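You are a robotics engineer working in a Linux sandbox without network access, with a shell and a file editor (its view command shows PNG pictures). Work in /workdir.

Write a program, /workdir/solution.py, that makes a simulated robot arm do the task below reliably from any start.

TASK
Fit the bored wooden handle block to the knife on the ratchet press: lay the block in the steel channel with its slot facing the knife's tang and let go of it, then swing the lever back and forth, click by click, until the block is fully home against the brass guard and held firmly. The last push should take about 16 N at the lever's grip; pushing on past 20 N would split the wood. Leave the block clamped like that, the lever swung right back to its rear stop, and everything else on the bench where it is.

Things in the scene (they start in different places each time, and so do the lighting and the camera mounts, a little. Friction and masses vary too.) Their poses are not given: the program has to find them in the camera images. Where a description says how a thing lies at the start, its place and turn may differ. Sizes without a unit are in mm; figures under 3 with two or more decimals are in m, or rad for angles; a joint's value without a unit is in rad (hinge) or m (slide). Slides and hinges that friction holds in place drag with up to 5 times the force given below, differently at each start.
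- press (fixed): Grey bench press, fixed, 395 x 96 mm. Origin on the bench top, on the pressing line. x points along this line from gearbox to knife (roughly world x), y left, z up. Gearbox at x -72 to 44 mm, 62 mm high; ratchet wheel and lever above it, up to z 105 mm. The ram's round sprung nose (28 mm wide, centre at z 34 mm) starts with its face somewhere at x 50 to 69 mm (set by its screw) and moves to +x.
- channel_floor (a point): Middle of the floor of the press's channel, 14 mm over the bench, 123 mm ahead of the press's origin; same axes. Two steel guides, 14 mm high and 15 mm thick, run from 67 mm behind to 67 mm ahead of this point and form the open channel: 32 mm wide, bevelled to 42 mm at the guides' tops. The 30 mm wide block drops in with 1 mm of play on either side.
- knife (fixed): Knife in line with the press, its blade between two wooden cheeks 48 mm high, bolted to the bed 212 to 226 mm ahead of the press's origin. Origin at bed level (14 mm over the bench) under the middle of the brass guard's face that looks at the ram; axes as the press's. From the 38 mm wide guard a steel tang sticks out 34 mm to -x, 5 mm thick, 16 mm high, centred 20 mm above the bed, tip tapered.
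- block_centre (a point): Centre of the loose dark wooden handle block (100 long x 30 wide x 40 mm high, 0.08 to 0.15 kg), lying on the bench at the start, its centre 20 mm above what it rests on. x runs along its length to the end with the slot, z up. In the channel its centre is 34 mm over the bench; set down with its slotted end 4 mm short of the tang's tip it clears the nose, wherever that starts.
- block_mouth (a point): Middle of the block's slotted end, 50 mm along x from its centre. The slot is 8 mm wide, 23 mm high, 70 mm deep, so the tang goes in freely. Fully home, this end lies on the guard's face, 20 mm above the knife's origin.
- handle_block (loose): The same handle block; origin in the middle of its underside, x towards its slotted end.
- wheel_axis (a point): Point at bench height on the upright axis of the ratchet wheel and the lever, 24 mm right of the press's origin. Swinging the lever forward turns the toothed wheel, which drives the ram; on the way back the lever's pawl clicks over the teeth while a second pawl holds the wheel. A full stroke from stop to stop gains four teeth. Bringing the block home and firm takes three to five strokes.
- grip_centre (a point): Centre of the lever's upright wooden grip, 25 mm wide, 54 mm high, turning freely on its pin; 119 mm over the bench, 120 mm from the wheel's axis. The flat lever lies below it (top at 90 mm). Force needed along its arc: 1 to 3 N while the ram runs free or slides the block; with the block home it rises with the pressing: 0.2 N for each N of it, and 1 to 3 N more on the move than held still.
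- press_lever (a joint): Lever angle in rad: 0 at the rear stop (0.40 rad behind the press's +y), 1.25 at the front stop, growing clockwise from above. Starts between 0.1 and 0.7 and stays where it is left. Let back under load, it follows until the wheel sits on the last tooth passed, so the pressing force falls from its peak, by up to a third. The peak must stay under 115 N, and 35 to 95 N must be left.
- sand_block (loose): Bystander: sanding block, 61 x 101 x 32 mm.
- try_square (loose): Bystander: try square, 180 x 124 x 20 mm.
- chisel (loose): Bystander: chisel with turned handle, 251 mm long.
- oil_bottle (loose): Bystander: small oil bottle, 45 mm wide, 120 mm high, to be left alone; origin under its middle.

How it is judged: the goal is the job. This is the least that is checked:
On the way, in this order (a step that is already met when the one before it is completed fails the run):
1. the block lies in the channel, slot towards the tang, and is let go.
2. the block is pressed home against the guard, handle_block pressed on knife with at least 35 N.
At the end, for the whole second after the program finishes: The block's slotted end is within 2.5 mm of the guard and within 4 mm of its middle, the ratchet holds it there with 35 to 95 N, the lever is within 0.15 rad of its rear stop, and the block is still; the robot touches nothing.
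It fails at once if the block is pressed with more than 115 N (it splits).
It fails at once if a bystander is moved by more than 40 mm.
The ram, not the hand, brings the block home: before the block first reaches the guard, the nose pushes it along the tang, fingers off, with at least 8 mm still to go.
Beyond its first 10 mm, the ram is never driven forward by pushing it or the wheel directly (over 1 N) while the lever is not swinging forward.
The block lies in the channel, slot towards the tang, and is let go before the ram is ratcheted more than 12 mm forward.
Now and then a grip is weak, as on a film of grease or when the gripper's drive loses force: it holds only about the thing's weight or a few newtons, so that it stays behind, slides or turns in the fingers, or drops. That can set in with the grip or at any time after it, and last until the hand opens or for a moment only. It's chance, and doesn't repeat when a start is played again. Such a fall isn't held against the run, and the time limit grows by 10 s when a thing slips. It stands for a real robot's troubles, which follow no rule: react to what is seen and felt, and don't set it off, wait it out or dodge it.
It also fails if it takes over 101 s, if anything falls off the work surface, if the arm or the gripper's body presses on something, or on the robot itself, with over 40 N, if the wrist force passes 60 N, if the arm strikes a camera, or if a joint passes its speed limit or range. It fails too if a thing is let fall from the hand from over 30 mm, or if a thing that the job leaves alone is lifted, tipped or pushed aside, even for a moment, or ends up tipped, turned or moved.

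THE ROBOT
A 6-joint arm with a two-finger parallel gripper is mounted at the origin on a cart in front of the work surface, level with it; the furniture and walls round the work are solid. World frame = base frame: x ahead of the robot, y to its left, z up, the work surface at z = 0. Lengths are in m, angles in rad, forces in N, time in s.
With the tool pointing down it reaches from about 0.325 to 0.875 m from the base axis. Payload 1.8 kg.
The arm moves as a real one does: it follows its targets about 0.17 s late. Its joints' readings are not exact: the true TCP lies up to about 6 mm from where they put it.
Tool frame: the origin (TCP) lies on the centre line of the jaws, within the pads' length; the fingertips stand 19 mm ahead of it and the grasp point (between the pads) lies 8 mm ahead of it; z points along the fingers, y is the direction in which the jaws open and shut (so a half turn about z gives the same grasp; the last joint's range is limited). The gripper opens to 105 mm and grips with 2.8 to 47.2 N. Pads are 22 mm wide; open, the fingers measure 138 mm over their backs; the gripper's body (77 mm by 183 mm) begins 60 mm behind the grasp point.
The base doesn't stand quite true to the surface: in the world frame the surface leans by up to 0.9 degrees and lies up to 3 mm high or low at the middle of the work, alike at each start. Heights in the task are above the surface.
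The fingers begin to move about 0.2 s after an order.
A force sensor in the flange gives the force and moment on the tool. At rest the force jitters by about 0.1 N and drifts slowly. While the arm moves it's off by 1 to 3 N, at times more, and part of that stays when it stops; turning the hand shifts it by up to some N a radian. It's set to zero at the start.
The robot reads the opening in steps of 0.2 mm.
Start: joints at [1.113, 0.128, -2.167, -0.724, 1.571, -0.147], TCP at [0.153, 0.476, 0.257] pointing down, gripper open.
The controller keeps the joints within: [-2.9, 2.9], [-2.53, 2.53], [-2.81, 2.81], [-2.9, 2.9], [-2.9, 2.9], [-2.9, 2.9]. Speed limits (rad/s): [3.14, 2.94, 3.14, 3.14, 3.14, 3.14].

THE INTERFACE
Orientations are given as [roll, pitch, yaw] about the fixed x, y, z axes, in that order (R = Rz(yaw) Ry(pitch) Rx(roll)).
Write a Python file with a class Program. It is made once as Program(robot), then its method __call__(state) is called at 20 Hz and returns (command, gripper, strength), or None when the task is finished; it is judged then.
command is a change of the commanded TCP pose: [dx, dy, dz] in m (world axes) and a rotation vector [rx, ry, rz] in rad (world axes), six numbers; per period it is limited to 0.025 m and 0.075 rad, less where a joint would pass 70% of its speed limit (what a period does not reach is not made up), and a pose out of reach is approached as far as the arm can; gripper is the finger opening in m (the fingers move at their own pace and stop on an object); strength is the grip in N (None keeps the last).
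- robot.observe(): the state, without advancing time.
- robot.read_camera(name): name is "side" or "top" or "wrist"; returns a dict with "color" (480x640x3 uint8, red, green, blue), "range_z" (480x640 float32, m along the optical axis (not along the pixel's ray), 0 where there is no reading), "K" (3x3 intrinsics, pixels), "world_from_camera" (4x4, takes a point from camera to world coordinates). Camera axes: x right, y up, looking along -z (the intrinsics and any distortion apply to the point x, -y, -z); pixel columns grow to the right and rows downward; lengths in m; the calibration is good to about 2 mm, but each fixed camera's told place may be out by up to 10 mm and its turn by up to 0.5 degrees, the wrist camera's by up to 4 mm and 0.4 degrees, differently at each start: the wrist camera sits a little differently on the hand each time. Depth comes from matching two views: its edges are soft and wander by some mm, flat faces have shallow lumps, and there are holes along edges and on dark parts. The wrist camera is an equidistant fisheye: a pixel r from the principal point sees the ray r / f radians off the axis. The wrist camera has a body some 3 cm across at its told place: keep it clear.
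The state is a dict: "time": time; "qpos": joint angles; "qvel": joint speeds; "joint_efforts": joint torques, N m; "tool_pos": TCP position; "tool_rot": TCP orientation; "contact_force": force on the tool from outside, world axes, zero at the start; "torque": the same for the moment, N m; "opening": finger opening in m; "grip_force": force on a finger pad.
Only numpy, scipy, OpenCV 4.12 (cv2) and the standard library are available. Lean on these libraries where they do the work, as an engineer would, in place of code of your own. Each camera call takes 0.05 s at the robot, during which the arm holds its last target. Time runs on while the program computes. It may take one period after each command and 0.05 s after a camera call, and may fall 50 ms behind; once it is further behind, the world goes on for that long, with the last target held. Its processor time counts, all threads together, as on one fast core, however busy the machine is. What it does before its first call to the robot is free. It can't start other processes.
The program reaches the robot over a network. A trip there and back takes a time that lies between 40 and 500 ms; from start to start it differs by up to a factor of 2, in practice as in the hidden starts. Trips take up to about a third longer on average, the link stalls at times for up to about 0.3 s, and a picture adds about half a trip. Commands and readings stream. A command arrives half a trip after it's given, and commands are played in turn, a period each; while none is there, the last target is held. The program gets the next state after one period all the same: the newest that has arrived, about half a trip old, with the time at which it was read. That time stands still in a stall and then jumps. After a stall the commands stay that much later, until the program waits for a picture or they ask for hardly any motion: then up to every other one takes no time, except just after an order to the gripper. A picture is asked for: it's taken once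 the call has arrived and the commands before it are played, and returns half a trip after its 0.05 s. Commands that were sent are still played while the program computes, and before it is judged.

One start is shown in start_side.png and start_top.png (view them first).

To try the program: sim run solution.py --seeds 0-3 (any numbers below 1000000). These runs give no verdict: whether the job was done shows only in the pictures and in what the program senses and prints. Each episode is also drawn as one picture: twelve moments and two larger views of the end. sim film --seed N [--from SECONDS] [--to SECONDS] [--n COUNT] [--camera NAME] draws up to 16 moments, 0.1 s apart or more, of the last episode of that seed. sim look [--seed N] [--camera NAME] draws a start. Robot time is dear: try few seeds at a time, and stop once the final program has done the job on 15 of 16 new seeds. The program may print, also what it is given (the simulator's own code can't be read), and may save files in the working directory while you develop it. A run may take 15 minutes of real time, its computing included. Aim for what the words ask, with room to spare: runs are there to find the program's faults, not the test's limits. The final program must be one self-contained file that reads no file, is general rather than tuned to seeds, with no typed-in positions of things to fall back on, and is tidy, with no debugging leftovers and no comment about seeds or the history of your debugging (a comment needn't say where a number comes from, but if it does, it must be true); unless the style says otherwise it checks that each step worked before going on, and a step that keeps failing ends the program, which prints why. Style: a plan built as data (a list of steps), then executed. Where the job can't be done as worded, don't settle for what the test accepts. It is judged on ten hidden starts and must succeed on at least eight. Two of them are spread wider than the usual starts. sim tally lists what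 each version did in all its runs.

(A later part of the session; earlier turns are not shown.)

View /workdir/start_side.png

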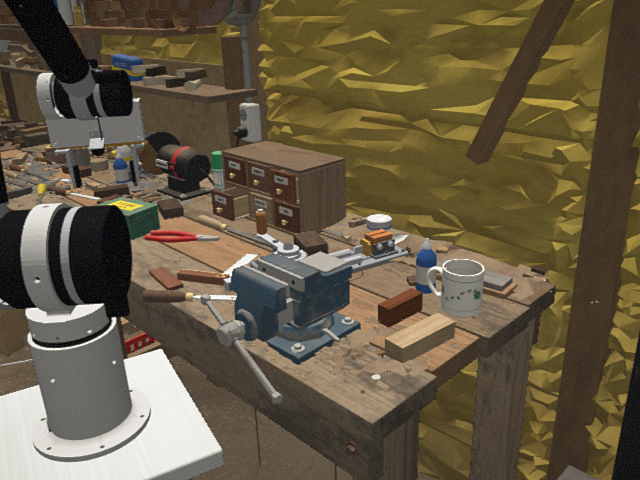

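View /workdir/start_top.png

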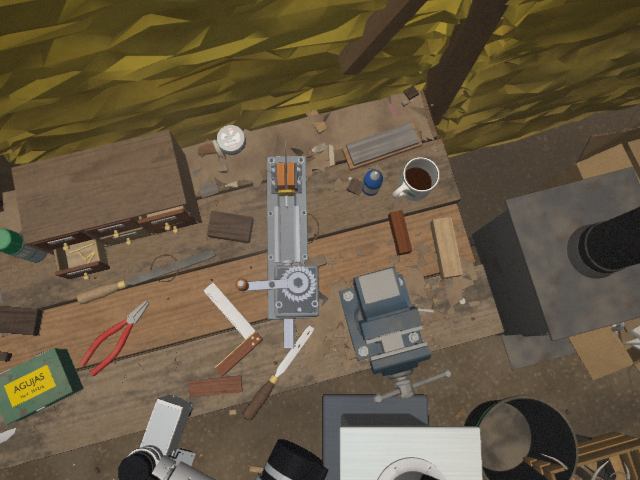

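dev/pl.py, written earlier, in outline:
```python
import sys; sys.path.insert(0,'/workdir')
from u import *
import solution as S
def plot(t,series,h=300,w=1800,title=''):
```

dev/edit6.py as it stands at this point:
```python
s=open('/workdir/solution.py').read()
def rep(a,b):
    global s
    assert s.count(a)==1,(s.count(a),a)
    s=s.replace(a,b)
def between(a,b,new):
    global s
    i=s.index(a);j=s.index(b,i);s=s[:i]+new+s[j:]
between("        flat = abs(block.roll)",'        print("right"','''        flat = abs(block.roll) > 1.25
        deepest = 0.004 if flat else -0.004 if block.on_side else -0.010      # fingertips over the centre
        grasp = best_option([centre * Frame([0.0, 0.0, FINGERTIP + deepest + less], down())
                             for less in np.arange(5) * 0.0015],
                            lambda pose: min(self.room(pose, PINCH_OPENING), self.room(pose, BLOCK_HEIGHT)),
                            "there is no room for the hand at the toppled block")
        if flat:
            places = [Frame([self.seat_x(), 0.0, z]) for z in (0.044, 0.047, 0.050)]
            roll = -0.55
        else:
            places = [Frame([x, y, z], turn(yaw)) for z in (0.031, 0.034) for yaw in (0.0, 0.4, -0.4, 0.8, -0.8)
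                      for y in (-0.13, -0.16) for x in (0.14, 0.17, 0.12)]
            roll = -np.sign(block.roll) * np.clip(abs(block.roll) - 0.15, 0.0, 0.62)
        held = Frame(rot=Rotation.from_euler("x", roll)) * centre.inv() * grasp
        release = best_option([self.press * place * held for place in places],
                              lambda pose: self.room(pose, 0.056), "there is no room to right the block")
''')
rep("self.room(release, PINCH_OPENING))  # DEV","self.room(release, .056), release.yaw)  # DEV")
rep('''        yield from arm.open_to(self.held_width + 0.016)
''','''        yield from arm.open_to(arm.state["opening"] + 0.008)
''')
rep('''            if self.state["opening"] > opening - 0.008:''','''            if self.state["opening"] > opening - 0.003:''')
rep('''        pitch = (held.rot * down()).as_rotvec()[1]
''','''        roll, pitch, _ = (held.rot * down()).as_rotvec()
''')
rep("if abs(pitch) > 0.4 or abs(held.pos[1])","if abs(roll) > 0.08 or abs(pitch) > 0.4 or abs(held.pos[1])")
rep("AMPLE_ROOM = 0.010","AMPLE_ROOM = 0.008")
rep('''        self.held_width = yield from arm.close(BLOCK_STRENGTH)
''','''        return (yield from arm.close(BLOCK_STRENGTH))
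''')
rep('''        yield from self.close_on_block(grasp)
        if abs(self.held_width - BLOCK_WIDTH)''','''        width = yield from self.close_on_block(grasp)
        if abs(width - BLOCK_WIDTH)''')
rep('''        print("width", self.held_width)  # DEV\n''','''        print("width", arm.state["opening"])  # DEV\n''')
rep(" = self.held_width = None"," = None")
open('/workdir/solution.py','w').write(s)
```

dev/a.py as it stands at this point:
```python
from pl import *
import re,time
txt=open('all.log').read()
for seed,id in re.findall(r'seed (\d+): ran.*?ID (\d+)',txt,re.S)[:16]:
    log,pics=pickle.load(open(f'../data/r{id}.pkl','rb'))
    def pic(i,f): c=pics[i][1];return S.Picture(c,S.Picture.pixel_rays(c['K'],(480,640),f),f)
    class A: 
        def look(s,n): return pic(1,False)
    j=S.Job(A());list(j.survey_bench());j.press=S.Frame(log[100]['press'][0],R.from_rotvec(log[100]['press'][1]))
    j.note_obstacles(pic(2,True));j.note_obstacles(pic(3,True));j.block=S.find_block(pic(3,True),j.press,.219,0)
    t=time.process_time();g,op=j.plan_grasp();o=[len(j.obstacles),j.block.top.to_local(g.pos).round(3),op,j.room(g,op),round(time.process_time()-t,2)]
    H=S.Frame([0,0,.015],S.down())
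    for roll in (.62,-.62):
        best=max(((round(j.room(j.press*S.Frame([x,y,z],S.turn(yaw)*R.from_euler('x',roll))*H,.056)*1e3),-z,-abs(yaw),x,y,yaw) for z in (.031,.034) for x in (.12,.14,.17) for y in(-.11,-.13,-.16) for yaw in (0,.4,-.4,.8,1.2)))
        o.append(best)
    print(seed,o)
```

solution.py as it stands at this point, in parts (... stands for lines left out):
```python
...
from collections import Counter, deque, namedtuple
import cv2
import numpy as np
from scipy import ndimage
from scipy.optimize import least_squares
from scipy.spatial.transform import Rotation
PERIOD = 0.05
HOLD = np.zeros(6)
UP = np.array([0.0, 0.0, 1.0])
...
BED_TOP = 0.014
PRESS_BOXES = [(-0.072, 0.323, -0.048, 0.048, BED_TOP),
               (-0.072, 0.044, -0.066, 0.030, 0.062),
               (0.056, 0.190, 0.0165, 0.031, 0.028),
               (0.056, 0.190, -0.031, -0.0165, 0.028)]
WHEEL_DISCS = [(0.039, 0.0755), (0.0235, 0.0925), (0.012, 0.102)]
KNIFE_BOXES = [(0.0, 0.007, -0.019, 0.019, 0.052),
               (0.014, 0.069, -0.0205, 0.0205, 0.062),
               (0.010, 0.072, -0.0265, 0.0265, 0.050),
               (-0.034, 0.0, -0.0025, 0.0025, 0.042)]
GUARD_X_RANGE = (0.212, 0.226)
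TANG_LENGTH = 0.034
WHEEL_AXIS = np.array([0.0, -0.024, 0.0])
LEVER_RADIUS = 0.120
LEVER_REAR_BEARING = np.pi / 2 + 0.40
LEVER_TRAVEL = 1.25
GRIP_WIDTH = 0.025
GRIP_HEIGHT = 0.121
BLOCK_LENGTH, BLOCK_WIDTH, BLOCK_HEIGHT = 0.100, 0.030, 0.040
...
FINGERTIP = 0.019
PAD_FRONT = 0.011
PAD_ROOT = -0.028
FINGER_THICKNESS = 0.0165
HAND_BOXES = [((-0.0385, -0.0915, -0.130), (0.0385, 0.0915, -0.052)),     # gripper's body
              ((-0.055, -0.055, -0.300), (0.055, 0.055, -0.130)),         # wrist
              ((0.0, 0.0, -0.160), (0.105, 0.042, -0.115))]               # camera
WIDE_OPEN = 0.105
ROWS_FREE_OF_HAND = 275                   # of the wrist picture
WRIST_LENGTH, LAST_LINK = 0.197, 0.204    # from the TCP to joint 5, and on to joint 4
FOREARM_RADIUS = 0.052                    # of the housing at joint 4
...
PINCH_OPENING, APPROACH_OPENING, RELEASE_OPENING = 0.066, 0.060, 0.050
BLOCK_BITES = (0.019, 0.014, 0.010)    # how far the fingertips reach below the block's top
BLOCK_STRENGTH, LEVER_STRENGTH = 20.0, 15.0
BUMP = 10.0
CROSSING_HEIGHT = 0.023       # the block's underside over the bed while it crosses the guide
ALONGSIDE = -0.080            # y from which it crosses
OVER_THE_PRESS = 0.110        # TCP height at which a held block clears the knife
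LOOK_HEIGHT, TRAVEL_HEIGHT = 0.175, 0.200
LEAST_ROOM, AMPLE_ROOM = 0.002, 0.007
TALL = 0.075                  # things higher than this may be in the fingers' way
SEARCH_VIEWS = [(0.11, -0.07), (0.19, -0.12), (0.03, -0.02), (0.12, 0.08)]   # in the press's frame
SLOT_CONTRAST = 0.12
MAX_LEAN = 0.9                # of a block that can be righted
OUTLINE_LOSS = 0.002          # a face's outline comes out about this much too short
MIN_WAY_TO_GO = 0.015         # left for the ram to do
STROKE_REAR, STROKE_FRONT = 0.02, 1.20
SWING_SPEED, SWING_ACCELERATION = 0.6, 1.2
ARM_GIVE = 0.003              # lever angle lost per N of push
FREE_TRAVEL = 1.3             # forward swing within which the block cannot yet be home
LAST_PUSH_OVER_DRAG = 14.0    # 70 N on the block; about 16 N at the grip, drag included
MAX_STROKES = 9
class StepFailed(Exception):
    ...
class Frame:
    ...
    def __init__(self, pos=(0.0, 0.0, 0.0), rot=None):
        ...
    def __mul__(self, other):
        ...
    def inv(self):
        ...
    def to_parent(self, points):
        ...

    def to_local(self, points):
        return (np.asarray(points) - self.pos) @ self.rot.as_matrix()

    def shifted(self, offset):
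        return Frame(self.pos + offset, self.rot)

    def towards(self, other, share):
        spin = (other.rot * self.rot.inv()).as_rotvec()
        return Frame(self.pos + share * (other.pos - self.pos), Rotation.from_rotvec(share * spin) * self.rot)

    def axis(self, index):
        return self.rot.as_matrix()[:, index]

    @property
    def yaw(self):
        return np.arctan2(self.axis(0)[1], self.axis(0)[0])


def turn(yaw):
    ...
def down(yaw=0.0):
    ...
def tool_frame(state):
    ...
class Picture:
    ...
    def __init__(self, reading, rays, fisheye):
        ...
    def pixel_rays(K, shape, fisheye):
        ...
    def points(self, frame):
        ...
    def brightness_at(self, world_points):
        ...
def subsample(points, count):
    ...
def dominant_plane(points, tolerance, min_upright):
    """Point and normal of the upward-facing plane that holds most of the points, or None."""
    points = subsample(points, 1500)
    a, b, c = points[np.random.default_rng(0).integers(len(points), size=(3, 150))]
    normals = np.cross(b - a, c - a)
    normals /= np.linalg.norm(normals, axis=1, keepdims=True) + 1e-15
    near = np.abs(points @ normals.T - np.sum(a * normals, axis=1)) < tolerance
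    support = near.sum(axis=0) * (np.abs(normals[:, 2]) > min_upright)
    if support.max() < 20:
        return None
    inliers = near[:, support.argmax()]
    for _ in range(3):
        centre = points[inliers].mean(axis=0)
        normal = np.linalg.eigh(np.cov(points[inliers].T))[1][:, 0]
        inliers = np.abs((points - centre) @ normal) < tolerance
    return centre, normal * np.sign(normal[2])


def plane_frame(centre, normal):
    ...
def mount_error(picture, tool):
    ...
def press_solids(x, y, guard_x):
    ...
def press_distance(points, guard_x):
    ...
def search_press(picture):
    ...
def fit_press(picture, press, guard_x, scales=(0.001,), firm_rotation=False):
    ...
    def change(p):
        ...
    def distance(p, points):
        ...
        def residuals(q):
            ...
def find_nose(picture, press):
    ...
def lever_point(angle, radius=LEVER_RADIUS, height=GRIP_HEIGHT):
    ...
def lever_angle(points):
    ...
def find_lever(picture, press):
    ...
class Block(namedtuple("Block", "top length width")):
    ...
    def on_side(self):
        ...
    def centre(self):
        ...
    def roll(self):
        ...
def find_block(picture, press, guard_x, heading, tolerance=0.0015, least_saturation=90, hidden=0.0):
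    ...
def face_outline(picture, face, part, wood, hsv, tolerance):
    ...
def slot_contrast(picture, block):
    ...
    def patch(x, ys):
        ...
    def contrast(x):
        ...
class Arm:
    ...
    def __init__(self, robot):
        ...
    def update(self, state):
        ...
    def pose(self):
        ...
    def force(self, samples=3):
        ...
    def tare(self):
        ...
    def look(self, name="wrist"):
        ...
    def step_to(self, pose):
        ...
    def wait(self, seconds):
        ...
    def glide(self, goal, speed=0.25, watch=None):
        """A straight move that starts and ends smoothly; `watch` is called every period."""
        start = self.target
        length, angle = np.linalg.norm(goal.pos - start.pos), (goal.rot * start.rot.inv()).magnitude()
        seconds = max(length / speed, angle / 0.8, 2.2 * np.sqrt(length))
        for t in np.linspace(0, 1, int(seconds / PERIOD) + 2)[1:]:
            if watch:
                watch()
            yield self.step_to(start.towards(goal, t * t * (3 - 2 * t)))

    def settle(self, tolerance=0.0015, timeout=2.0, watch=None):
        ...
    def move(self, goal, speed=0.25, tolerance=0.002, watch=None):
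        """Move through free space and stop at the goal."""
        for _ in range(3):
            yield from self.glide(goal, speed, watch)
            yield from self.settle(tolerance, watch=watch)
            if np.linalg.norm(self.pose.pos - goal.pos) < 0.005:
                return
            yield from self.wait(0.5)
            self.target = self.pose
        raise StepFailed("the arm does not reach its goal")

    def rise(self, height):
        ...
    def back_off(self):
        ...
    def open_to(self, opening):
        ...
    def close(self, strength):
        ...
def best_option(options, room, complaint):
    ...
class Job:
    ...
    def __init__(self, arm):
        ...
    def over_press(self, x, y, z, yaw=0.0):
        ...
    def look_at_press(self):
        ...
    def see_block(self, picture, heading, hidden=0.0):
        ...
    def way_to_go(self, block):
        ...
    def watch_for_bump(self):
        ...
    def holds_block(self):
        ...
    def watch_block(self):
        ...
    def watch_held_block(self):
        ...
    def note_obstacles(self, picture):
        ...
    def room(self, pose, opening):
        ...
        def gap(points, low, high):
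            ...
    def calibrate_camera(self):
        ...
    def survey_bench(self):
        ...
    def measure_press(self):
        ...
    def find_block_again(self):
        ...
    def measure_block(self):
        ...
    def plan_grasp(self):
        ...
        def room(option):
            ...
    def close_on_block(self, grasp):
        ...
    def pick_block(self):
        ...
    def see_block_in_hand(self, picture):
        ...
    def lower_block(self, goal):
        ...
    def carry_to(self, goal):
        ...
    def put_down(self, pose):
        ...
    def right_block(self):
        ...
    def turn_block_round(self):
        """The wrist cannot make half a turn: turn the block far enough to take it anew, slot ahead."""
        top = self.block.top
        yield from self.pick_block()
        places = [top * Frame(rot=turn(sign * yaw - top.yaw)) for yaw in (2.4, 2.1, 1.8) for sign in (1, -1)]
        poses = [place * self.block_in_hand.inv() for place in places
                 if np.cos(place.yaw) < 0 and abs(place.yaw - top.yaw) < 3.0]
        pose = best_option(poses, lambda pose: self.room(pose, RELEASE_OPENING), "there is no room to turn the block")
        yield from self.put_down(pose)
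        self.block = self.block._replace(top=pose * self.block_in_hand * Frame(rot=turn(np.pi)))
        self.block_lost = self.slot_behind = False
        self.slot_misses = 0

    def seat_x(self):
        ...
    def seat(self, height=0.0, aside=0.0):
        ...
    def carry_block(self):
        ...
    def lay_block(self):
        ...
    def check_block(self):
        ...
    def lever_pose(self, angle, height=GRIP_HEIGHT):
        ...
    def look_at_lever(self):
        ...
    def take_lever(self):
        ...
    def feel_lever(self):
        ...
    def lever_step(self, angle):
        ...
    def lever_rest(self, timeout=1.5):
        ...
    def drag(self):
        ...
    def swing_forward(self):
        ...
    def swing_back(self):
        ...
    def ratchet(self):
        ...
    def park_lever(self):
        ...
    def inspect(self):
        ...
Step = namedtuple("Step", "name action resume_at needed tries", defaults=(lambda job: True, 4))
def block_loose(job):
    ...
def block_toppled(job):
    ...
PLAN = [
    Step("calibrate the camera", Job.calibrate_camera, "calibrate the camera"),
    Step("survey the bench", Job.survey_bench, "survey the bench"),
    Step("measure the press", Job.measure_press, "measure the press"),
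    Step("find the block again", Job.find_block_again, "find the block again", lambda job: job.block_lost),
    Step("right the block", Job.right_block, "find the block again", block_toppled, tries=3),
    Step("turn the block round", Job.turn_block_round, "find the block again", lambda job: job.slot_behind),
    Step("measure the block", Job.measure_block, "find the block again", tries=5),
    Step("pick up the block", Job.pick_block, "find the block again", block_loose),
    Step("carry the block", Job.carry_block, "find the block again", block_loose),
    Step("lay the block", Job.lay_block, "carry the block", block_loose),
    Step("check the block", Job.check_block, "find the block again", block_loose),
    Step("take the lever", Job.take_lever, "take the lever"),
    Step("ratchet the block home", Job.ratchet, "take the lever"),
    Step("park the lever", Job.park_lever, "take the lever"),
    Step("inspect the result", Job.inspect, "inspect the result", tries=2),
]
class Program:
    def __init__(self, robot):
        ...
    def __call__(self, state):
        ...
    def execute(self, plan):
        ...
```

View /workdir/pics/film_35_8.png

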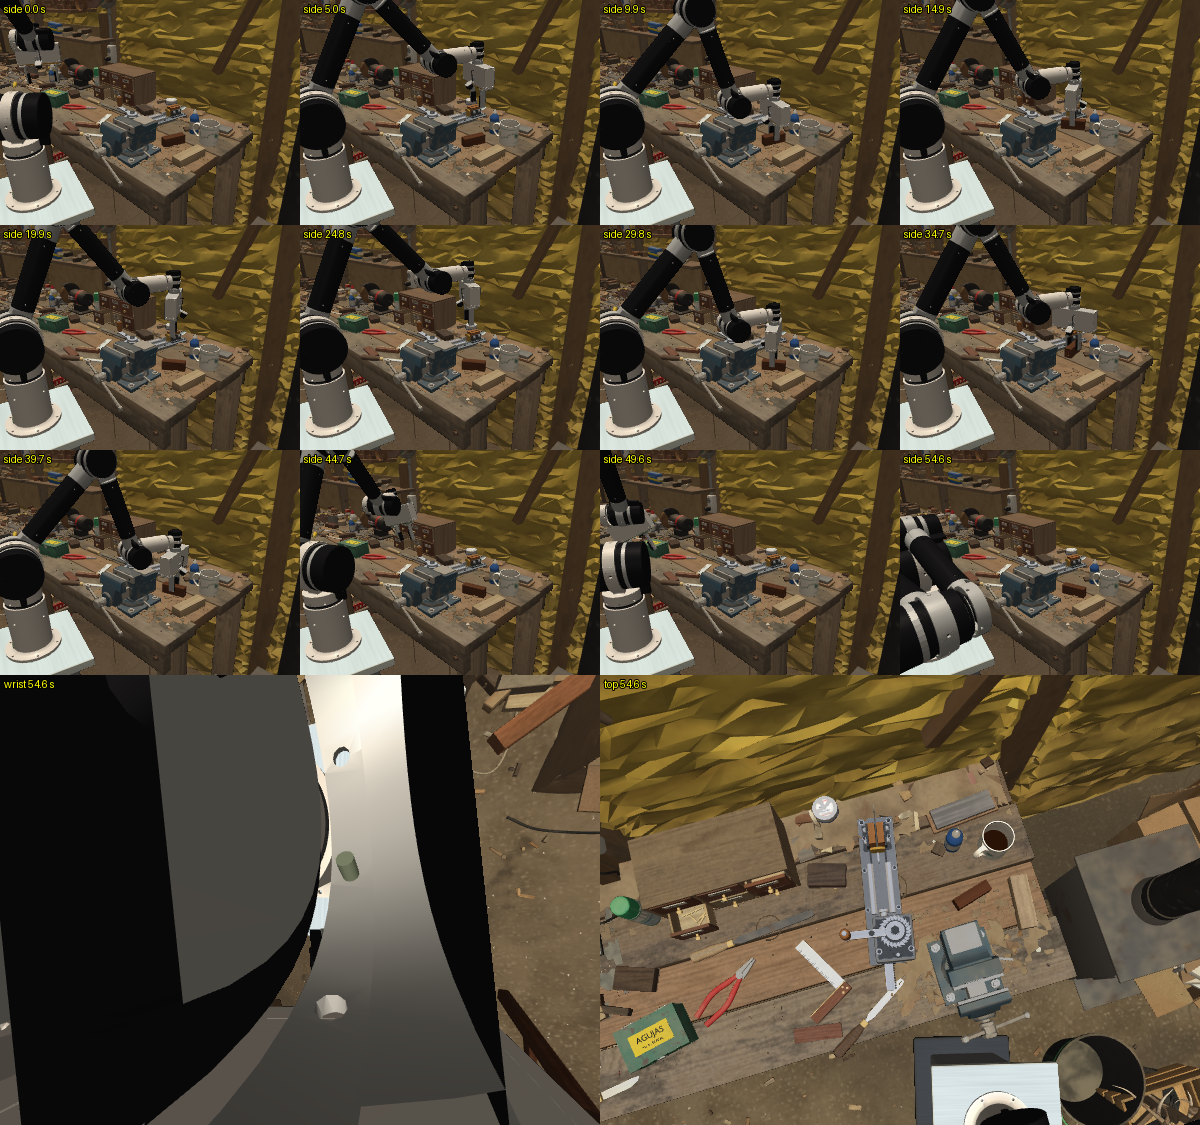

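```bash
cd /workdir; cat > dev/edit10.py <<'E'
s=open('/workdir/solution.py').read()
def rep(a,b):
    global s
    assert s.count(a)==1,(s.count(a),a)
    s=s.replace(a,b)
def between(a,b,new):
    global s
    i=s.index(a);j=s.index(b,i);s=s[:i]+new+s[j:]
between("    def towards","    def axis",'''    def towards(self, other, share):
        """A pose on the way to another. Its yaw never passes half a turn, where the wrist's range ends."""
        tilt, other_tilt = turn(-self.yaw) * self.rot, turn(-other.yaw) * other.rot
        tilt = Rotation.from_rotvec(share * (other_tilt * tilt.inv()).as_rotvec()) * tilt
        return Frame(self.pos + share * (other.pos - self.pos), turn(self.yaw + share * (other.yaw - self.yaw)) * tilt)

''')
rep("        length, angle = np.linalg.norm(goal.pos - start.pos), (goal.rot * start.rot.inv()).magnitude()\n","        length = np.linalg.norm(goal.pos - start.pos)\n        angle = max((goal.rot * start.rot.inv()).magnitude(), abs(goal.yaw - start.yaw))\n")
between("        for _ in range(3):\n            yield from self.glide(goal","    def rise",'''        yield from self.glide(goal, speed, watch)
        yield from self.settle(tolerance, watch=watch)
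        miss = goal.inv() * self.pose
        if np.linalg.norm(miss.pos) > 0.008 or miss.rot.magnitude() > 0.05:
            self.target = self.pose       # the controller has cut some commands short
            raise StepFailed("the arm does not reach its goal")

''')
rep(" if np.cos(place.yaw) < 0 and abs(place.yaw - top.yaw) < 3.0]","]")
rep('''for place in places
                ]''','''for place in places]''')
rep('''for yaw in (2.4, 2.1, 1.8) for sign in (1, -1)]''','''for yaw in (2.4, 2.1, 1.8)
                  for sign in ((1, -1) if top.yaw > 0 else (-1, 1))]''')
open('/workdir/solution.py','w').write(s)
E
python3 dev/edit10.py; cat solution.py dev/tail.py dev/f2.py > dev/d.py;  sim run dev/d.py --seeds 8 | grep -v "stroke [123]"; sed -n '/^# -* moving/,$p' solution.py
```

```text
seed 8: ran (93.52 s, 0.33 s of it while the program computed)
  peaks (forces smoothed over 0.04 s; joint_speed as a share of its limit): {'wrist_N': 23.74, 'joint_speed': 0.42}
  printed:
    ID 960031783
    block [ 0.0808 -0.2304  0.039 ] [ 0.0142  0.0125 -0.0941] (0.09885668754577637, 0.030298355966806412) 0.5737493379549539
    grasp [0. 0. 0.] 0.06 0.007
    held [-0.0001  0.      0.0009] [ 0.002  -0.0006  0.0036] (0.09915487468242645, 0.02977161854505539)
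    carry over 0.0
    19.1 s, dev fail: dev flipped
    block [ 0.0812 -0.2316  0.0391] [ 0.0034  0.0199 -0.7476] (0.09839893877506256, 0.03005797788500786) 0.025269651509408186
    25.4 s, measure the block: there is no slot in the block's far end
    block [ 0.0813 -0.2317  0.0391] [ 0.0124  0.0193 -0.7484] (0.09907913953065872, 0.029985563829541206) 0.022189593608781887
    26.5 s, measure the block: there is no slot in the block's far end
    grasp [0. 0. 0.] 0.06 0.007
    held [0.0007 0.0001 0.001 ] [ 0.0012 -0.0071 -0.0061] (0.09924076497554779, 0.02997708134353161)
    carry over 0.0
    block [ 0.0818 -0.2328  0.039 ] [ 0.0083  0.0168 -0.7429] (0.09883701056241989, 0.03045765310525894) 0.5503774641161728
    grasp [0. 0. 0.] 0.06 0.007
    held [0.0006 0.0001 0.001 ] [-0.0003 -0.0045 -0.0056] (0.09937655925750732, 0.030093848705291748)
    carry over 0.0
    short 0.002978650063168004 [-0.1833 -0.2722  0.3836]
    to go 0.043637737464605655 0.22099583765908268 0.063501135
    stroke 4 1.022360106446614 16.42786742013091 2.374019879728899 True
    park -0.03400000000000001 (np.float64(0.01480850581197668), np.float64(-1.7392259664748262))
    parked 0.032249619588920315
    end gap 0.0011647095061433493
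    Done: the block is home and clamped, the lever is at its rear stop.
    mount [ 1.   1.1 -0.2]
seed 8 drawn, picture: /workdir/pics/film_36_8.png
1 run
# ---------------------------------------------------------------------------- moving

class Arm:
    """The commanded pose, the latest readings, and motions as generators of commands."""

    def __init__(self, robot):
        self.robot = robot
        self.state = self.target = None
        self.opening, self.strength = WIDE_OPEN, BLOCK_STRENGTH
        self.forces = deque(maxlen=8)
        self.force_zero = np.zeros(3)
        self.rays = {}
        self.told_mount = self.mount = None

    def update(self, state):
        self.state = state
        self.forces.append(np.array(state["contact_force"]))
        if self.target is None:
            self.target = self.pose

    @property
    def pose(self):
        return tool_frame(self.state)

    def force(self, samples=3):
        return np.mean(list(self.forces)[-samples:], axis=0) - self.force_zero

    def tare(self):
        self.force_zero = np.mean(list(self.forces)[-5:], axis=0)

    def look(self, name="wrist"):
        reading = self.robot.read_camera(name)
        fisheye = name == "wrist"
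        if name not in self.rays:
            self.rays[name] = Picture.pixel_rays(reading["K"], reading["range_z"].shape, fisheye)
        picture = Picture(reading, self.rays[name], fisheye)
        if fisheye and self.mount is not None:
            picture.tool = picture.camera * self.told_mount.inv()
            picture.camera = picture.tool * self.mount
        return picture

    def step_to(self, pose):
        command = np.r_[pose.pos - self.target.pos, (pose.rot * self.target.rot.inv()).as_rotvec()]
        self.target = pose
        return command

    def wait(self, seconds):
        for _ in range(round(seconds / PERIOD)):
            yield HOLD

    def glide(self, goal, speed=0.25, watch=None):
        """A straight move that starts and ends smoothly; `watch` is called every period."""
        start = self.target
        length = np.linalg.norm(goal.pos - start.pos)
        angle = max((goal.rot * start.rot.inv()).magnitude(), abs(goal.yaw - start.yaw))
        seconds = max(length / speed, angle / 0.8, 2.2 * np.sqrt(length))
        for t in np.linspace(0, 1, int(seconds / PERIOD) + 2)[1:]:
            if watch:
                watch()
            yield self.step_to(start.towards(goal, t * t * (3 - 2 * t)))

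    def settle(self, tolerance=0.0015, timeout=2.0, watch=None):
        """Wait until the readings show the arm at rest at its target; returns whether they did."""
        for _ in range(round(timeout / PERIOD)):
            if watch:
                watch()
            if (np.linalg.norm(self.pose.pos - self.target.pos) < tolerance
                    and np.abs(self.state["qvel"]).max() < 0.03):
                return True
            yield HOLD
        return False

    def move(self, goal, speed=0.25, tolerance=0.002, watch=None):
        """Move through free space and stop at the goal."""
        yield from self.glide(goal, speed, watch)
        yield from self.settle(tolerance, watch=watch)
        miss = goal.inv() * self.pose
        if np.linalg.norm(miss.pos) > 0.008 or miss.rot.magnitude() > 0.05:
            self.target = self.pose       # the controller has cut some commands short
            raise StepFailed("the arm does not reach its goal")

    def rise(self, height):
        if self.target.pos[2] < height:
            yield from self.glide(self.target.shifted(UP * (height - self.target.pos[2])))

    def back_off(self):
        """Draw the fingers clear along their own length, then go up."""
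        if self.target.pos[2] < LOOK_HEIGHT - 0.04:
            yield from self.glide(self.target * Frame([0.0, 0.0, -0.04]))
        yield from self.rise(LOOK_HEIGHT)

    def open_to(self, opening):
        self.opening = opening
        for _ in range(50):
            yield HOLD
            if self.state["opening"] > opening - 0.003:
                return
        raise StepFailed("the fingers do not open")

    def close(self, strength):
        """Close until the fingers have stopped; returns the opening."""
        self.opening, self.strength = 0.0, strength
        before = self.state["opening"]
        recent = deque(maxlen=4)
        for _ in range(60):
            yield HOLD
            if not recent or self.state["time"] > recent[-1][0]:
                recent.append((self.state["time"], self.state["opening"]))
            openings = [opening for _, opening in recent]
            if len(recent) == recent.maxlen and np.ptp(openings) < 0.0005 and openings[-1] < before - 0.003:
                break
        return self.state["opening"]


# ---------------------------------------------------------------------------- the job

def best_option(options, room, complaint):
    """The first option with ample room, or else the one with the most."""
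    best, most = None, LEAST_ROOM
    for option in options:
        space = room(option)
        if space > most:
            best, most = option, space
        if most >= AMPLE_ROOM:
            break
    if best is None:
        raise StepFailed(complaint)
    return best


class Job:
    """What is known about the scene, and the steps of the plan."""

    def __init__(self, arm):
        self.arm = arm
        self.press = self.nose_x = None
        self.obstacles = np.zeros((0, 3))     # in the press's frame
        self.guard_x = np.mean(GUARD_X_RANGE)
        self.block = self.pick_pose = self.block_in_hand = None
        self.block_lost = self.slot_behind = self.seated = False
        self.searches = self.slot_misses = 0
        self.lever = None                 # the commanded angle while the lever is held
        self.trim = np.zeros(3)           # how far the hand has given way to side forces
        self.free_pushes = []             # force at the grip while the ram still ran free
        self.forward_travel = self.load = 0.0
        self.strokes = 0
        self.firm = False

    def over_press(self, x, y, z, yaw=0.0):
        return self.press * Frame([x, y, z], down(yaw))

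    def look_at_press(self):
        picture = self.arm.look()
        self.press, self.guard_x = fit_press(picture, self.press, self.guard_x, firm_rotation=True)
        return picture

    def see_block(self, picture, heading, hidden=0.0):
        block = find_block(picture, self.press, self.guard_x, heading, hidden=hidden)
        if block is None:
            raise StepFailed("the wrist camera does not see the block")
        return block

    def way_to_go(self, block):
        """Distance from the block's front end to the guard; None unless it lies in the channel."""
        top = self.press.inv() * block.top
        square = top.rot.magnitude() < 0.07 and abs(top.pos[1]) < 0.004
        if not square or abs(top.pos[2] - BED_TOP - BLOCK_HEIGHT) > 0.003:
            return None
        return self.guard_x - top.pos[0] - BLOCK_LENGTH / 2

    def watch_for_bump(self):
        if np.linalg.norm(self.arm.force()) > BUMP:
            raise StepFailed("the hand bumped into something")

    def holds_block(self):
        return self.arm.opening == 0 and self.arm.state["opening"] > BLOCK_WIDTH - 0.005

    def watch_block(self):
        if not self.holds_block():
            raise StepFailed("the block is not between the fingers")

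    def watch_held_block(self):
        self.watch_block()
        self.watch_for_bump()

    def note_obstacles(self, picture):
        """Keep what stands round the press, thinned to one point in 5 mm.

        The top camera sees everything but flattens narrow tops; the wrist camera adds those.
        """
        rows = ROWS_FREE_OF_HAND if picture.fisheye else None
        points = picture.points(self.press)[:rows].reshape(-1, 3)
        x, y, z = points.T
        points = points[(np.hypot(x - 0.14, y + 0.08) < 0.33) & (z > 0.022) & (z < 0.3)]
        cells = np.round(points / 0.005).astype(int) @ [1, 1000, 1000000]
        self.obstacles = np.vstack([self.obstacles, points[np.unique(cells, return_index=True)[1]]])

    def room(self, pose, opening):
        """Free space round the hand at a pose, up to AMPLE_ROOM; negative if it would touch something."""
        def gap(points, low, high):
            gaps = np.max(np.maximum(np.subtract(low, points), np.subtract(points, high)), axis=1)
            return np.partition(gaps, 2)[2]

        local = self.press.inv() * pose
        points = local.to_local(self.obstacles)
        span = opening / 2 + FINGER_THICKNESS
        tips = [(x, side * y, FINGERTIP) for x in (-PAD_FRONT, PAD_FRONT)
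                for y in np.linspace(opening / 2, span, 3) for side in (1, -1)]
        wrist = pose.to_parent([0.0, 0.0, -WRIST_LENGTH])
        link = np.cross(np.cross(UP, wrist), -pose.axis(2))
        forearm = self.press.to_local(wrist - LAST_LINK * link / np.linalg.norm(link))
        reach = np.array([0.09, 0.09, FOREARM_RADIUS])
        return min(AMPLE_ROOM,
                   gap(self.obstacles, forearm - reach, forearm + reach),
                   *(gap(points, *box) for box in HAND_BOXES),
                   gap(points[self.obstacles[:, 2] > TALL], (-PAD_FRONT, -span, -0.06), (PAD_FRONT, span, FINGERTIP)),
                   4 * press_distance(local.to_parent(tips), self.guard_x).min())

    # -- finding things

    def calibrate_camera(self):
        arm = self.arm
        yield HOLD
        picture = arm.look()
        arm.told_mount = arm.pose.inv() * picture.camera
        arm.mount = arm.told_mount.shifted(mount_error(picture, arm.pose))

    def survey_bench(self):
        yield HOLD
        picture = self.arm.look("top")
        self.press = search_press(picture)
        block = find_block(picture, self.press, self.guard_x, self.press.yaw, tolerance=0.005, least_saturation=115)
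        self.block_lost = block is None
        if block:       # from this far only its place and heading can be told
            self.block = Block(Frame(block.top.pos, turn(block.top.yaw)), BLOCK_LENGTH, BLOCK_WIDTH)
        self.note_obstacles(picture)

    def measure_press(self):
        yield from self.arm.move(self.over_press(0.11, 0.02, TRAVEL_HEIGHT))
        picture = self.arm.look()
        press, guard_x = fit_press(picture, self.press, self.guard_x, scales=(0.004, 0.001))
        if not GUARD_X_RANGE[0] - 0.004 < guard_x < GUARD_X_RANGE[1] + 0.004:
            raise StepFailed("the knife is not where it can be on the press")
        self.nose_x = find_nose(picture, press)
        self.lever = find_lever(picture, press)
        if self.block:
            self.block = self.block._replace(top=press * self.press.inv() * self.block.top)
        self.press, self.guard_x = press, guard_x
        self.note_obstacles(picture)

    # -- the block

    def find_block_again(self):
        """After a mishap: put the block back if it is still held, then look where it lies."""
        arm = self.arm
        if self.holds_block():
            yield from self.put_down(self.pick_pose)
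        yield from arm.open_to(max(arm.opening, RELEASE_OPENING))
        yield from arm.back_off()
        arm.opening = WIDE_OPEN
        x, y = SEARCH_VIEWS[self.searches % len(SEARCH_VIEWS)]
        self.searches += 1
        yield from arm.move(self.over_press(x, y, TRAVEL_HEIGHT + 0.02))
        self.block = self.see_block(arm.look(), self.press.yaw)
        self.block_lost = self.slot_behind = False
        self.searches = self.slot_misses = 0

    def measure_block(self):
        """Get the block's exact pose, looking at its far end from beyond it to see the slot."""
        arm = self.arm
        self.block_lost = True
        top = self.block.top
        x, y, _ = top.to_parent([0.04 + 0.03 * self.slot_misses, 0.0, 0.0])
        arm.opening = APPROACH_OPENING
        yield from arm.move(Frame([x, y, LOOK_HEIGHT], down(top.yaw)))
        picture = arm.look()
        self.block = self.see_block(picture, top.yaw)
        if self.pick_pose is None:
            self.note_obstacles(picture)
        print("block", (self.press.inv() * self.block.top).pos, self.block.top.rot.as_rotvec(), self.block[1:], slot_contrast(picture, self.block))  # DEV
        self.block_lost = False
        if block_toppled(self):
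            raise StepFailed("the block does not stand upright")
        if slot_contrast(picture, self.block) < SLOT_CONTRAST:
            self.slot_misses += 1
            self.slot_behind = self.slot_misses > 1
            raise StepFailed("there is no slot in the block's far end")
        to_go = self.way_to_go(self.block)
        self.seated = to_go is not None and to_go > MIN_WAY_TO_GO

    def plan_grasp(self):
        """The grasp across the block, nearest its middle, that leaves the hand enough room."""
        top = self.block.top
        if top.axis(2) @ self.press.axis(2) > np.cos(0.06):
            top = Frame(top.pos, self.press.rot * turn(top.yaw - self.press.yaw))
        offsets = sorted(np.arange(-3, 4) * 0.01, key=abs)
        grasps = [(Frame([along, 0.0, FINGERTIP - bite], Rotation.from_euler("y", lean) * down()), opening)
                  for lean in (0.0, 0.3) for opening in (APPROACH_OPENING, 0.044)
                  for bite in BLOCK_BITES for along in offsets]
< truncated lines 330-399 >
...      yield arm.step_to(goal.shifted(up * height + aside))
        return short

    def carry_to(self, goal):
        """Take the held block to the goal, higher than the straight way if something stands near that."""
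        arm = self.arm
        obstacles = self.press.to_parent(self.obstacles[self.obstacles[:, 2] > BLOCK_HEIGHT + 0.012])
        start = arm.target
        highest = 0.0
        for share in np.linspace(0, 1, 12):
            top = start.towards(goal, share) * self.block_in_hand
            x, y, _ = Frame(top.pos, turn(top.yaw)).to_local(obstacles).T
            heights = np.sort(obstacles[(np.abs(x) < BLOCK_LENGTH / 2 + 0.012) & (np.abs(y) < 0.035), 2])
            if len(heights) > 3:
                highest = max(highest, heights[-4] + BLOCK_HEIGHT + 0.025)
        print("carry over", highest)  # DEV
        height = max(highest, goal.pos[2], start.pos[2])
        yield from arm.glide(start.shifted(UP * (height - start.pos[2])), watch=self.watch_block)
        yield from arm.glide(goal.shifted(UP * (height - goal.pos[2])), watch=self.watch_block)
        if height > goal.pos[2] + 0.002:
            yield from arm.settle(tolerance=0.004, watch=self.watch_block)
        yield from arm.glide(goal, speed=0.1, watch=self.watch_block)

    def put_down(self, pose):
        """Set the held block down with the hand at the pose, let go and back off."""
        arm = self.arm
        away = arm.target.pos - pose.pos
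        if np.linalg.norm(away[:2]) > 0.005 or (pose.rot.inv() * arm.target.rot).magnitude() > 0.05:
            yield from arm.rise(OVER_THE_PRESS)
            yield from self.carry_to(pose.shifted(UP * 0.025))
        yield from self.lower_block(pose)
        yield from arm.open_to(arm.state["opening"] + 0.008)
        yield from arm.back_off()

    def right_block(self):
        """Pinch a leaning block as it lies, roll the hand and set the block down so that it falls upright."""
        arm = self.arm
        block = self.block
        self.block_lost = True
        if abs(block.roll) > MAX_LEAN:
            raise StepFailed("the block has fallen on its side, and the hand has no room to roll that far")
        arm.opening = PINCH_OPENING
        centre = Frame(block.centre, turn(block.top.yaw))
        grasp = best_option([centre * Frame([0.0, 0.0, FINGERTIP - below], down()) for below in (0.010, 0.007, 0.004)],
                            lambda pose: min(self.room(pose, PINCH_OPENING), self.room(pose, BLOCK_WIDTH)),
                            "there is no room for the hand at the leaning block")
        roll = -np.sign(block.roll) * np.clip(abs(block.roll) - 0.15, 0.0, 0.6)
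        held = Frame(rot=Rotation.from_euler("x", roll)) * centre.inv() * grasp
        beside_press = [self.press * Frame([x, y, z], turn(yaw)) * held for z in (0.027, 0.031, 0.035)
                        for yaw in (0.0, 0.4, 0.8) for y in (-0.13, -0.11, -0.16) for x in (0.14, 0.12, 0.17)]
        release = best_option(beside_press, lambda pose: self.room(pose, 0.056), "there is no room to right the block")
        print("right", block.roll, self.press.to_local(centre.pos), self.press.to_local(grasp.pos), self.press.to_local(release.pos), self.room(release, .056), release.yaw)  # DEV
        yield from self.close_on_block(grasp)
        print("width", arm.state["opening"])  # DEV
        self.watch_block()
        yield from self.put_down(release)
        yield from self.find_block_again()

    def turn_block_round(self):
        """The wrist cannot make half a turn: turn the block far enough to take it anew, slot ahead."""
        top = self.block.top
        yield from self.pick_block()
        places = [top * Frame(rot=turn(sign * yaw - top.yaw)) for yaw in (2.4, 2.1, 1.8)
                  for sign in ((1, -1) if top.yaw > 0 else (-1, 1))]
        poses = [place * self.block_in_hand.inv() for place in places]
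        pose = best_option(poses, lambda pose: self.room(pose, RELEASE_OPENING), "there is no room to turn the block")
        yield from self.put_down(pose)
        self.block = self.block._replace(top=pose * self.block_in_hand * Frame(rot=turn(np.pi)))
        self.block_lost = self.slot_behind = False
        self.slot_misses = 0

    def seat_x(self):
        """Where the block's centre goes in the channel, clear of both the tang and the nose."""
        tip = self.guard_x - TANG_LENGTH
        return tip - np.clip((tip - self.nose_x - BLOCK_LENGTH) / 2, 0.004, 0.010) - BLOCK_LENGTH / 2

    def seat(self, height=0.0, aside=0.0):
        """Tool pose that holds the block `height` over its place in the channel."""
        top = Frame([self.seat_x(), aside, BED_TOP + BLOCK_HEIGHT + height])
        return self.press * top * self.block_in_hand.inv()

    def carry_block(self):
        """Bring the block alongside the channel, then sideways in, low over the guide."""
        arm = self.arm
        if self.press.to_local(arm.target.pos)[1] > ALONGSIDE:
            yield from arm.rise(OVER_THE_PRESS)
            yield from self.carry_to(self.seat(0.045))
            yield from arm.settle(watch=self.watch_block)
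            self.see_block_in_hand(self.look_at_press())
            yield from arm.glide(self.seat(0.036), watch=self.watch_block)
            return
        yield from self.carry_to(self.seat(CROSSING_HEIGHT, ALONGSIDE))
        yield from arm.settle(tolerance=0.003, watch=self.watch_block)
        arm.tare()
        yield from arm.glide(self.seat(CROSSING_HEIGHT), speed=0.13, watch=self.watch_held_block)

    def lay_block(self):
        arm = self.arm
        short = yield from self.lower_block(self.seat())
        print("short", short, arm.force())  # DEV
        if short > 0.010:
            raise StepFailed("the block met something above the channel's floor")
        yield from arm.open_to(RELEASE_OPENING)
        yield from arm.rise(0.11)

    def check_block(self):
        yield from self.arm.move(self.over_press(0.12, 0.02, TRAVEL_HEIGHT - 0.02))
        picture = self.look_at_press()
        to_go = self.way_to_go(self.see_block(picture, self.press.yaw))
        print("to go", to_go, self.guard_x, self.nose_x)  # DEV
        if to_go is None or to_go < MIN_WAY_TO_GO:
            raise StepFailed("the block does not lie in the channel short of the guard")
        self.block_lost, self.seated = False, True

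    # -- the lever

    def lever_pose(self, angle, height=GRIP_HEIGHT):
        """The grip turns on its pin, so the hand keeps one orientation: square to mid-stroke."""
        return self.over_press(*lever_point(angle, height=height), LEVER_REAR_BEARING - 0.55 * LEVER_TRAVEL)

    def look_at_lever(self):
        """Let go of anything held, go over the grip and measure the lever's angle from there."""
        arm = self.arm
        if arm.opening == 0:
            yield from arm.open_to(APPROACH_OPENING)
            self.lever = lever_angle(self.press.to_local(arm.pose.pos))
        arm.opening = APPROACH_OPENING
        yield from arm.rise(LOOK_HEIGHT)
        for _ in range(2):
            guess = self.lever
            yield from arm.move(self.lever_pose(guess, TRAVEL_HEIGHT - 0.01))
            self.lever = find_lever(self.look_at_press(), self.press)
            if abs(self.lever - guess) < 0.12:
                break

    def take_lever(self):
        arm = self.arm
        yield from self.look_at_lever()
        arm.tare()
        yield from arm.move(self.lever_pose(self.lever), speed=0.08, tolerance=0.0015, watch=self.watch_for_bump)
        yield from arm.wait(0.25)
        arm.tare()
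        self.trim = np.zeros(3)
        yield from arm.close(LEVER_STRENGTH)
        self.feel_lever()

    def feel_lever(self):
        """The lever's angle and the forward push on its grip; gives way to all other forces."""
        arm = self.arm
        if abs(arm.state["opening"] - GRIP_WIDTH) > 0.005:
            raise StepFailed("the fingers do not hold the lever's grip")
        angle = lever_angle(self.press.to_local(arm.pose.pos - self.trim))
        bearing = LEVER_REAR_BEARING - angle
        forward = self.press.rot.apply([np.sin(bearing), -np.cos(bearing), 0.0])
        force = arm.force()
        if np.linalg.norm(force) > 45.0:
            raise StepFailed("the lever binds")
        push = -force @ forward
        self.trim = np.clip(0.99 * self.trim + 5e-6 * (force + push * forward), -0.003, 0.003)
        return angle, push

    def lever_step(self, angle):
        self.lever = angle
        return self.arm.step_to(self.lever_pose(angle).shifted(self.trim))

    def lever_rest(self, timeout=1.5):
        """Hold the lever until the readings have caught up; returns its angle and the push."""
        for tick in range(round(timeout / PERIOD)):
            angle, push = self.feel_lever()
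            if tick > 4 and np.abs(self.arm.state["qvel"]).max() < 0.02:
                break
            yield self.lever_step(self.lever)
        return angle, push

    def drag(self):
        return np.median(self.free_pushes) if len(self.free_pushes) > 8 else 2.0

    def swing_forward(self):
        """One stroke, slowing as the force builds; it ends early when the last push is reached."""
        speed, start = 0.0, self.lever
        while True:
            angle, push = self.feel_lever()
            if self.forward_travel < FREE_TRAVEL and angle > start + 0.08:
                self.free_pushes.append(push)
            spare = self.drag() + LAST_PUSH_OVER_DRAG - push
            # The arm yields under load, so the command leads the lever.
            left = STROKE_FRONT + ARM_GIVE * max(push - self.drag(), 0.0) - self.lever
            if spare <= 0 or left <= 1e-3 or angle > STROKE_FRONT:
                break
            self.load = max(self.load, push)
            wary = np.clip(0.06 * (self.drag() + LAST_PUSH_OVER_DRAG - self.load), 0.1, SWING_SPEED)
            speed = min(speed + SWING_ACCELERATION * PERIOD, wary, np.sqrt(2 * SWING_ACCELERATION * left))
            step = min(speed * PERIOD, left)
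            self.forward_travel += step
            yield self.lever_step(self.lever + step)
        # Close to the front stop the force could be the stop's; the next stroke settles that.
        self.firm = spare <= 0 and angle < STROKE_FRONT
        angle, push = yield from self.lever_rest()
        print("stroke", self.strokes, angle, push, self.drag(), self.firm)  # DEV

    def swing_back(self):
        speed = 0.0
        while self.lever > STROKE_REAR + 1e-3:
            angle, push = self.feel_lever()
            if push < -self.drag() - 10.0:
                if angle > 0.15:
                    raise StepFailed("the lever does not swing back")
                break
            left = self.lever - STROKE_REAR
            speed = min(speed + SWING_ACCELERATION * PERIOD, SWING_SPEED, np.sqrt(2 * SWING_ACCELERATION * left))
            yield self.lever_step(self.lever - min(speed * PERIOD, left))
        yield from self.lever_rest()

    def ratchet(self):
        while not self.firm:
            if self.strokes >= MAX_STROKES:
                raise StepFailed("the press does not take up the load")
            if self.lever > (0.8 if self.strokes == 0 else 0.3):
                yield from self.swing_back()
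            self.strokes += 1
            yield from self.swing_forward()

    def park_lever(self):
        """Swing back and creep the last of the way, until the rear stop is reached or felt."""
        yield from self.swing_back()
        while self.lever > -0.08:
            angle, push = self.feel_lever()
            if angle < 0.015 or push < -self.drag() - 3.0:
                break
            yield self.lever_step(self.lever - 0.03 * PERIOD)
        print("park", self.lever, self.feel_lever())  # DEV
        yield from self.look_at_lever()
        print("parked", self.lever)  # DEV
        if self.lever > 0.08:
            raise StepFailed("the lever is not at its rear stop")

    def inspect(self):
        yield from self.arm.move(self.over_press(0.13, 0.02, TRAVEL_HEIGHT))
        to_go = self.way_to_go(self.see_block(self.look_at_press(), self.press.yaw))
        print("end gap", to_go)  # DEV
        if to_go is None or to_go > 0.0025:
            raise StepFailed("the block is clamped but not home against the guard")


# A step is left out unless needed(job). If it fails, the plan goes on from the step `resume_at`.
Step = namedtuple("Step", "name action resume_at needed tries", defaults=(lambda job: True, 4))


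def block_loose(job):
    return not job.seated


def block_toppled(job):
    return abs(job.block.roll) > 0.15


PLAN = [
    Step("calibrate the camera", Job.calibrate_camera, "calibrate the camera"),
    Step("survey the bench", Job.survey_bench, "survey the bench"),
    Step("measure the press", Job.measure_press, "measure the press"),
    Step("find the block again", Job.find_block_again, "find the block again", lambda job: job.block_lost),
    Step("right the block", Job.right_block, "find the block again", block_toppled, tries=3),
    Step("turn the block round", Job.turn_block_round, "find the block again", lambda job: job.slot_behind),
    Step("measure the block", Job.measure_block, "find the block again", tries=5),
    Step("pick up the block", Job.pick_block, "find the block again", block_loose),
    Step("carry the block", Job.carry_block, "find the block again", block_loose),
    Step("lay the block", Job.lay_block, "carry the block", block_loose),
    Step("check the block", Job.check_block, "find the block again", block_loose),
    Step("take the lever", Job.take_lever, "take the lever"),
    Step("ratchet the block home", Job.ratchet, "take the lever"),
    Step("park the lever", Job.park_lever, "take the lever"),
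    Step("inspect the result", Job.inspect, "inspect the result", tries=2),
]


class Program:
    def __init__(self, robot):
        self.arm = Arm(robot)
        self.job = Job(self.arm)
        self.commands = self.execute(PLAN)

    def __call__(self, state):
        self.arm.update(state)
        command = next(self.commands, None)
        return None if command is None else (command, self.arm.opening, self.arm.strength)

    def execute(self, plan):
        names = [step.name for step in plan]
        failures = Counter()
        index = 0
        while index < len(plan):
            step = plan[index]
            try:
                if step.needed(self.job):
                    yield from step.action(self.job)
                index += 1
            except StepFailed as failure:
                failures[step.name] += 1
                print(f"{self.arm.state['time']:.1f} s, {step.name}: {failure}")
                if failures[step.name] >= step.tries:
                    print(f"Giving up: '{step.name}' failed {step.tries} times.")
                    return
                index = names.index(step.resume_at)
        print("Done: the block is home and clamped, the lever is at its rear stop.")
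```

```bash
cd /workdir; cat > dev/edit11.py <<'E'
s=open('/workdir/solution.py').read()
def rep(a,b):
    global s
    assert s.count(a)==1,(s.count(a),a)
    s=s.replace(a,b)
def between(a,b,new):
    global s
    i=s.index(a);j=s.index(b,i);s=s[:i]+new+s[j:]
between("    def carry_to","        yield from arm.glide(start.shifted(UP * (height",'''    def carry_to(self, goal):
        """Take the held block to the goal, at the lowest height at which the way is free."""
        arm = self.arm
        start = arm.target
        taller = self.press.to_parent(self.obstacles[self.obstacles[:, 2] > BLOCK_HEIGHT + 0.012])
        half = np.array([BLOCK_LENGTH, BLOCK_WIDTH]) / 2 + 0.006

        def room(height):
            way = [start.towards(goal, share) for share in np.linspace(0, 1, 7)]
            way = [pose.shifted(UP * (height - pose.pos[2])) for pose in way]
            return min(min(self.room(pose, BLOCK_WIDTH),
                           box_gap((pose * self.block_in_hand).to_local(taller), (*-half, -0.05), (*half, 0.1)))
                       for pose in way)

        heights = max(start.pos[2], goal.pos[2]) + np.arange(6) * 0.025
        height = best_option(heights, room, "there is no free way to carry the block")
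        print("carry over", height - heights[0], room(height))  # DEV
''')
between("        def gap(points, low","        local = self.press.inv() * pose","")
between("        return min(AMPLE_ROOM,\n","    # -- finding things",'''        tall = points[self.obstacles[:, 2] > TALL]
        return min(AMPLE_ROOM,
                   box_gap(self.obstacles, forearm - reach, forearm + reach),
                   *(box_gap(points, *box) for box in HAND_BOXES),
                   box_gap(tall, (-PAD_FRONT, -span, -0.06), (PAD_FRONT, span, FINGERTIP)),
                   # The press's shape is known exactly, so the fingertips need less margin.
                   4 * press_distance(local.to_parent(tips), self.guard_x).min())

''')
rep("def best_option(",'''def box_gap(points, low, high):
    """Signed distance from a box to the nearest of the points, a couple of strays aside."""
    gaps = np.max(np.maximum(np.subtract(low, points), np.subtract(points, high)), axis=1)
    return np.partition(gaps, 2)[2]


def best_option(''')
rep('''        angle, push = yield from self.lever_rest()
        print("stroke", self.strokes, angle, push, self.drag(), self.firm)  # DEV
''','''        yield from self.lever_rest()
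''')
rep('''        """Hold the lever until the readings have caught up; returns its angle and the push."""
        for tick in range(round(timeout / PERIOD)):
            angle, push = self.feel_lever()
''','''        """Hold the lever until the readings have caught up."""
        for tick in range(round(timeout / PERIOD)):
            self.load = max(self.load, self.feel_lever()[1])
''')
rep('''            yield self.lever_step(self.lever)
        return angle, push
''','''            yield self.lever_step(self.lever)
''')
rep('''            raise StepFailed("the block is clamped but not home against the guard")
''','''            raise StepFailed("the block is clamped but not home against the guard")
        print(f"The block is home ({to_go * 1000:.1f} mm from the guard) after {self.strokes} strokes. "
              f"Greatest push {self.load:.1f} N, {self.drag():.1f} N of it drag. Lever left at {self.lever:.2f} rad.")
''')
rep('''        print("Done: the block is home and clamped, the lever is at its rear stop.")\n''','')
rep("        self.forward_travel = self.load = 0.0\n","        self.forward_travel = 0.0\n        self.load = 0.0                   # the greatest push so far\n")
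rep('''        """Wait until the readings show the arm at rest at its target; returns whether they did."""''','''        """Wait until the readings show the arm at rest at its target."""''')
rep('''                return True
            yield HOLD
        return False
''','''                return
            yield HOLD
''')
rep('''    def force(self, samples=3):
        return np.mean(list(self.forces)[-samples:], axis=0)''','''    def force(self):
        return np.mean(list(self.forces)[-3:], axis=0)''')
rep("np.mean(list(self.forces)[-5:], axis=0)","np.mean(self.forces, axis=0)");rep("deque(maxlen=8)","deque(maxlen=5)")
rep("scales=(0.004, 0.001)","scales=(0.007, 0.003, 0.001)")
open('/workdir/dev/full.py','w').write(s)
open('/workdir/solution.py','w').write(''.join(l for l in s.splitlines(True) if '# DEV' not in l))
E
python3 dev/edit11.py; cd dev; cat > a.py <<'E'
from pl import *
import re,time
txt=open('all.log').read();rng=np.random.default_rng(0)
for seed,id in re.findall(r'seed (\d+): ran.*?ID (\d+)',txt,re.S)[:16]:
    log,pics=pickle.load(open(f'../data/r{id}.pkl','rb'))
    def pic(i,f): c=pics[i][1];return S.Picture(c,S.Picture.pixel_rays(c['K'],(480,640),f),f)
    P=S.search_press(pic(1,False));w=pic(2,True);P,g=S.fit_press(w,P,.219,(.007,.003,.001));o=[]
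    for k in range(5):
        Q=P*S.Frame(rng.uniform(-1,1,3)*[.022,.014,.012],R.from_rotvec(rng.uniform(-1,1,3)*[.015,.015,.035]))
        try: Q,h=S.fit_press(w,Q,.219,(.007,.003,.001));D=P.inv()*Q;o.append('%.1f/%.3f/%.1f'%(np.linalg.norm(D.to_parent([.13,0,0])-[.13,0,0])*1e3,D.yaw,(D.to_parent([h,0,0])[0]-g)*1e3))
        except S.StepFailed as e: o.append('FAIL')
    class A: 
        def look(s,n): return pic(1,False)
    j=S.Job(A());list(j.survey_bench());lost=j.block_lost
    print(seed,o,lost)
E
python3 a.py
```

```text
0 ['0.0/0.001/0.1', '0.2/0.002/0.1', '0.2/-0.001/0.1', '0.1/0.001/0.0', '0.2/-0.000/-0.0'] False
1 ['0.1/-0.007/-0.0', '0.1/-0.009/0.2', '0.2/-0.006/0.2', '0.1/-0.005/-0.1', '0.3/-0.008/0.1'] False
2 ['0.3/0.002/-0.2', '0.3/0.003/-0.7', '0.3/0.005/-0.5', '0.2/0.002/-0.2', '0.5/0.005/-0.3'] False
3 ['0.9/0.001/-0.0', '0.2/-0.000/-0.2', '0.4/0.002/-0.3', '0.2/-0.001/-0.4', '0.3/-0.001/0.0'] False
4 ['0.0/0.000/0.0', '0.1/0.001/0.1', '0.0/0.002/0.1', '0.1/0.001/0.1', '0.1/0.002/0.1'] False
5 ['0.2/-0.001/-0.8', '0.2/-0.002/-0.1', '0.5/0.000/-0.1', '0.3/-0.000/-0.5', '0.3/0.000/-0.5'] False
6 ['0.2/-0.003/0.1', '0.1/-0.001/0.2', '0.1/-0.000/0.2', '0.2/-0.003/0.1', '0.0/-0.000/0.1'] False
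7 ['0.3/-0.002/0.1', '0.2/-0.001/0.6', '0.1/-0.001/-0.4', '0.1/0.001/0.2', '0.1/-0.002/-0.3'] False
8 ['0.2/0.003/-0.2', '0.2/-0.003/0.1', '0.2/-0.002/-0.0', '0.3/-0.004/-0.0', '0.1/-0.002/-0.1'] False
9 ['0.2/0.003/0.3', '0.1/0.001/0.2', '0.1/0.000/0.0', '0.2/-0.005/-0.2', '0.2/0.003/-0.2'] False
10 ['0.2/-0.001/-0.1', '0.1/0.000/0.0', '0.2/-0.000/0.2', '0.2/0.001/-0.1', '0.2/-0.002/-0.1'] False
11 ['0.1/-0.002/-0.2', '0.1/-0.003/-0.1', '0.1/-0.003/-0.2', '0.2/-0.000/-0.1', '0.1/-0.002/-0.2'] False
12 ['0.1/-0.002/-0.0', '0.2/-0.002/-0.1', '0.0/-0.001/-0.0', '0.1/-0.003/-0.1', '0.3/-0.003/0.1'] False
13 ['0.2/-0.001/-0.0', '0.3/-0.000/0.2', '0.3/0.002/0.0', '0.2/0.000/0.1', '0.2/0.001/0.2'] False
14 ['0.6/-0.004/-0.1', '0.3/-0.003/-0.0', '0.3/-0.005/-0.1', '0.4/-0.004/-0.1', '0.2/-0.006/-0.0'] False
15 ['0.2/0.000/0.0', '0.4/-0.003/0.1', '0.0/-0.002/-0.1', '0.2/-0.000/-0.0', '0.1/-0.002/0.0'] False
```

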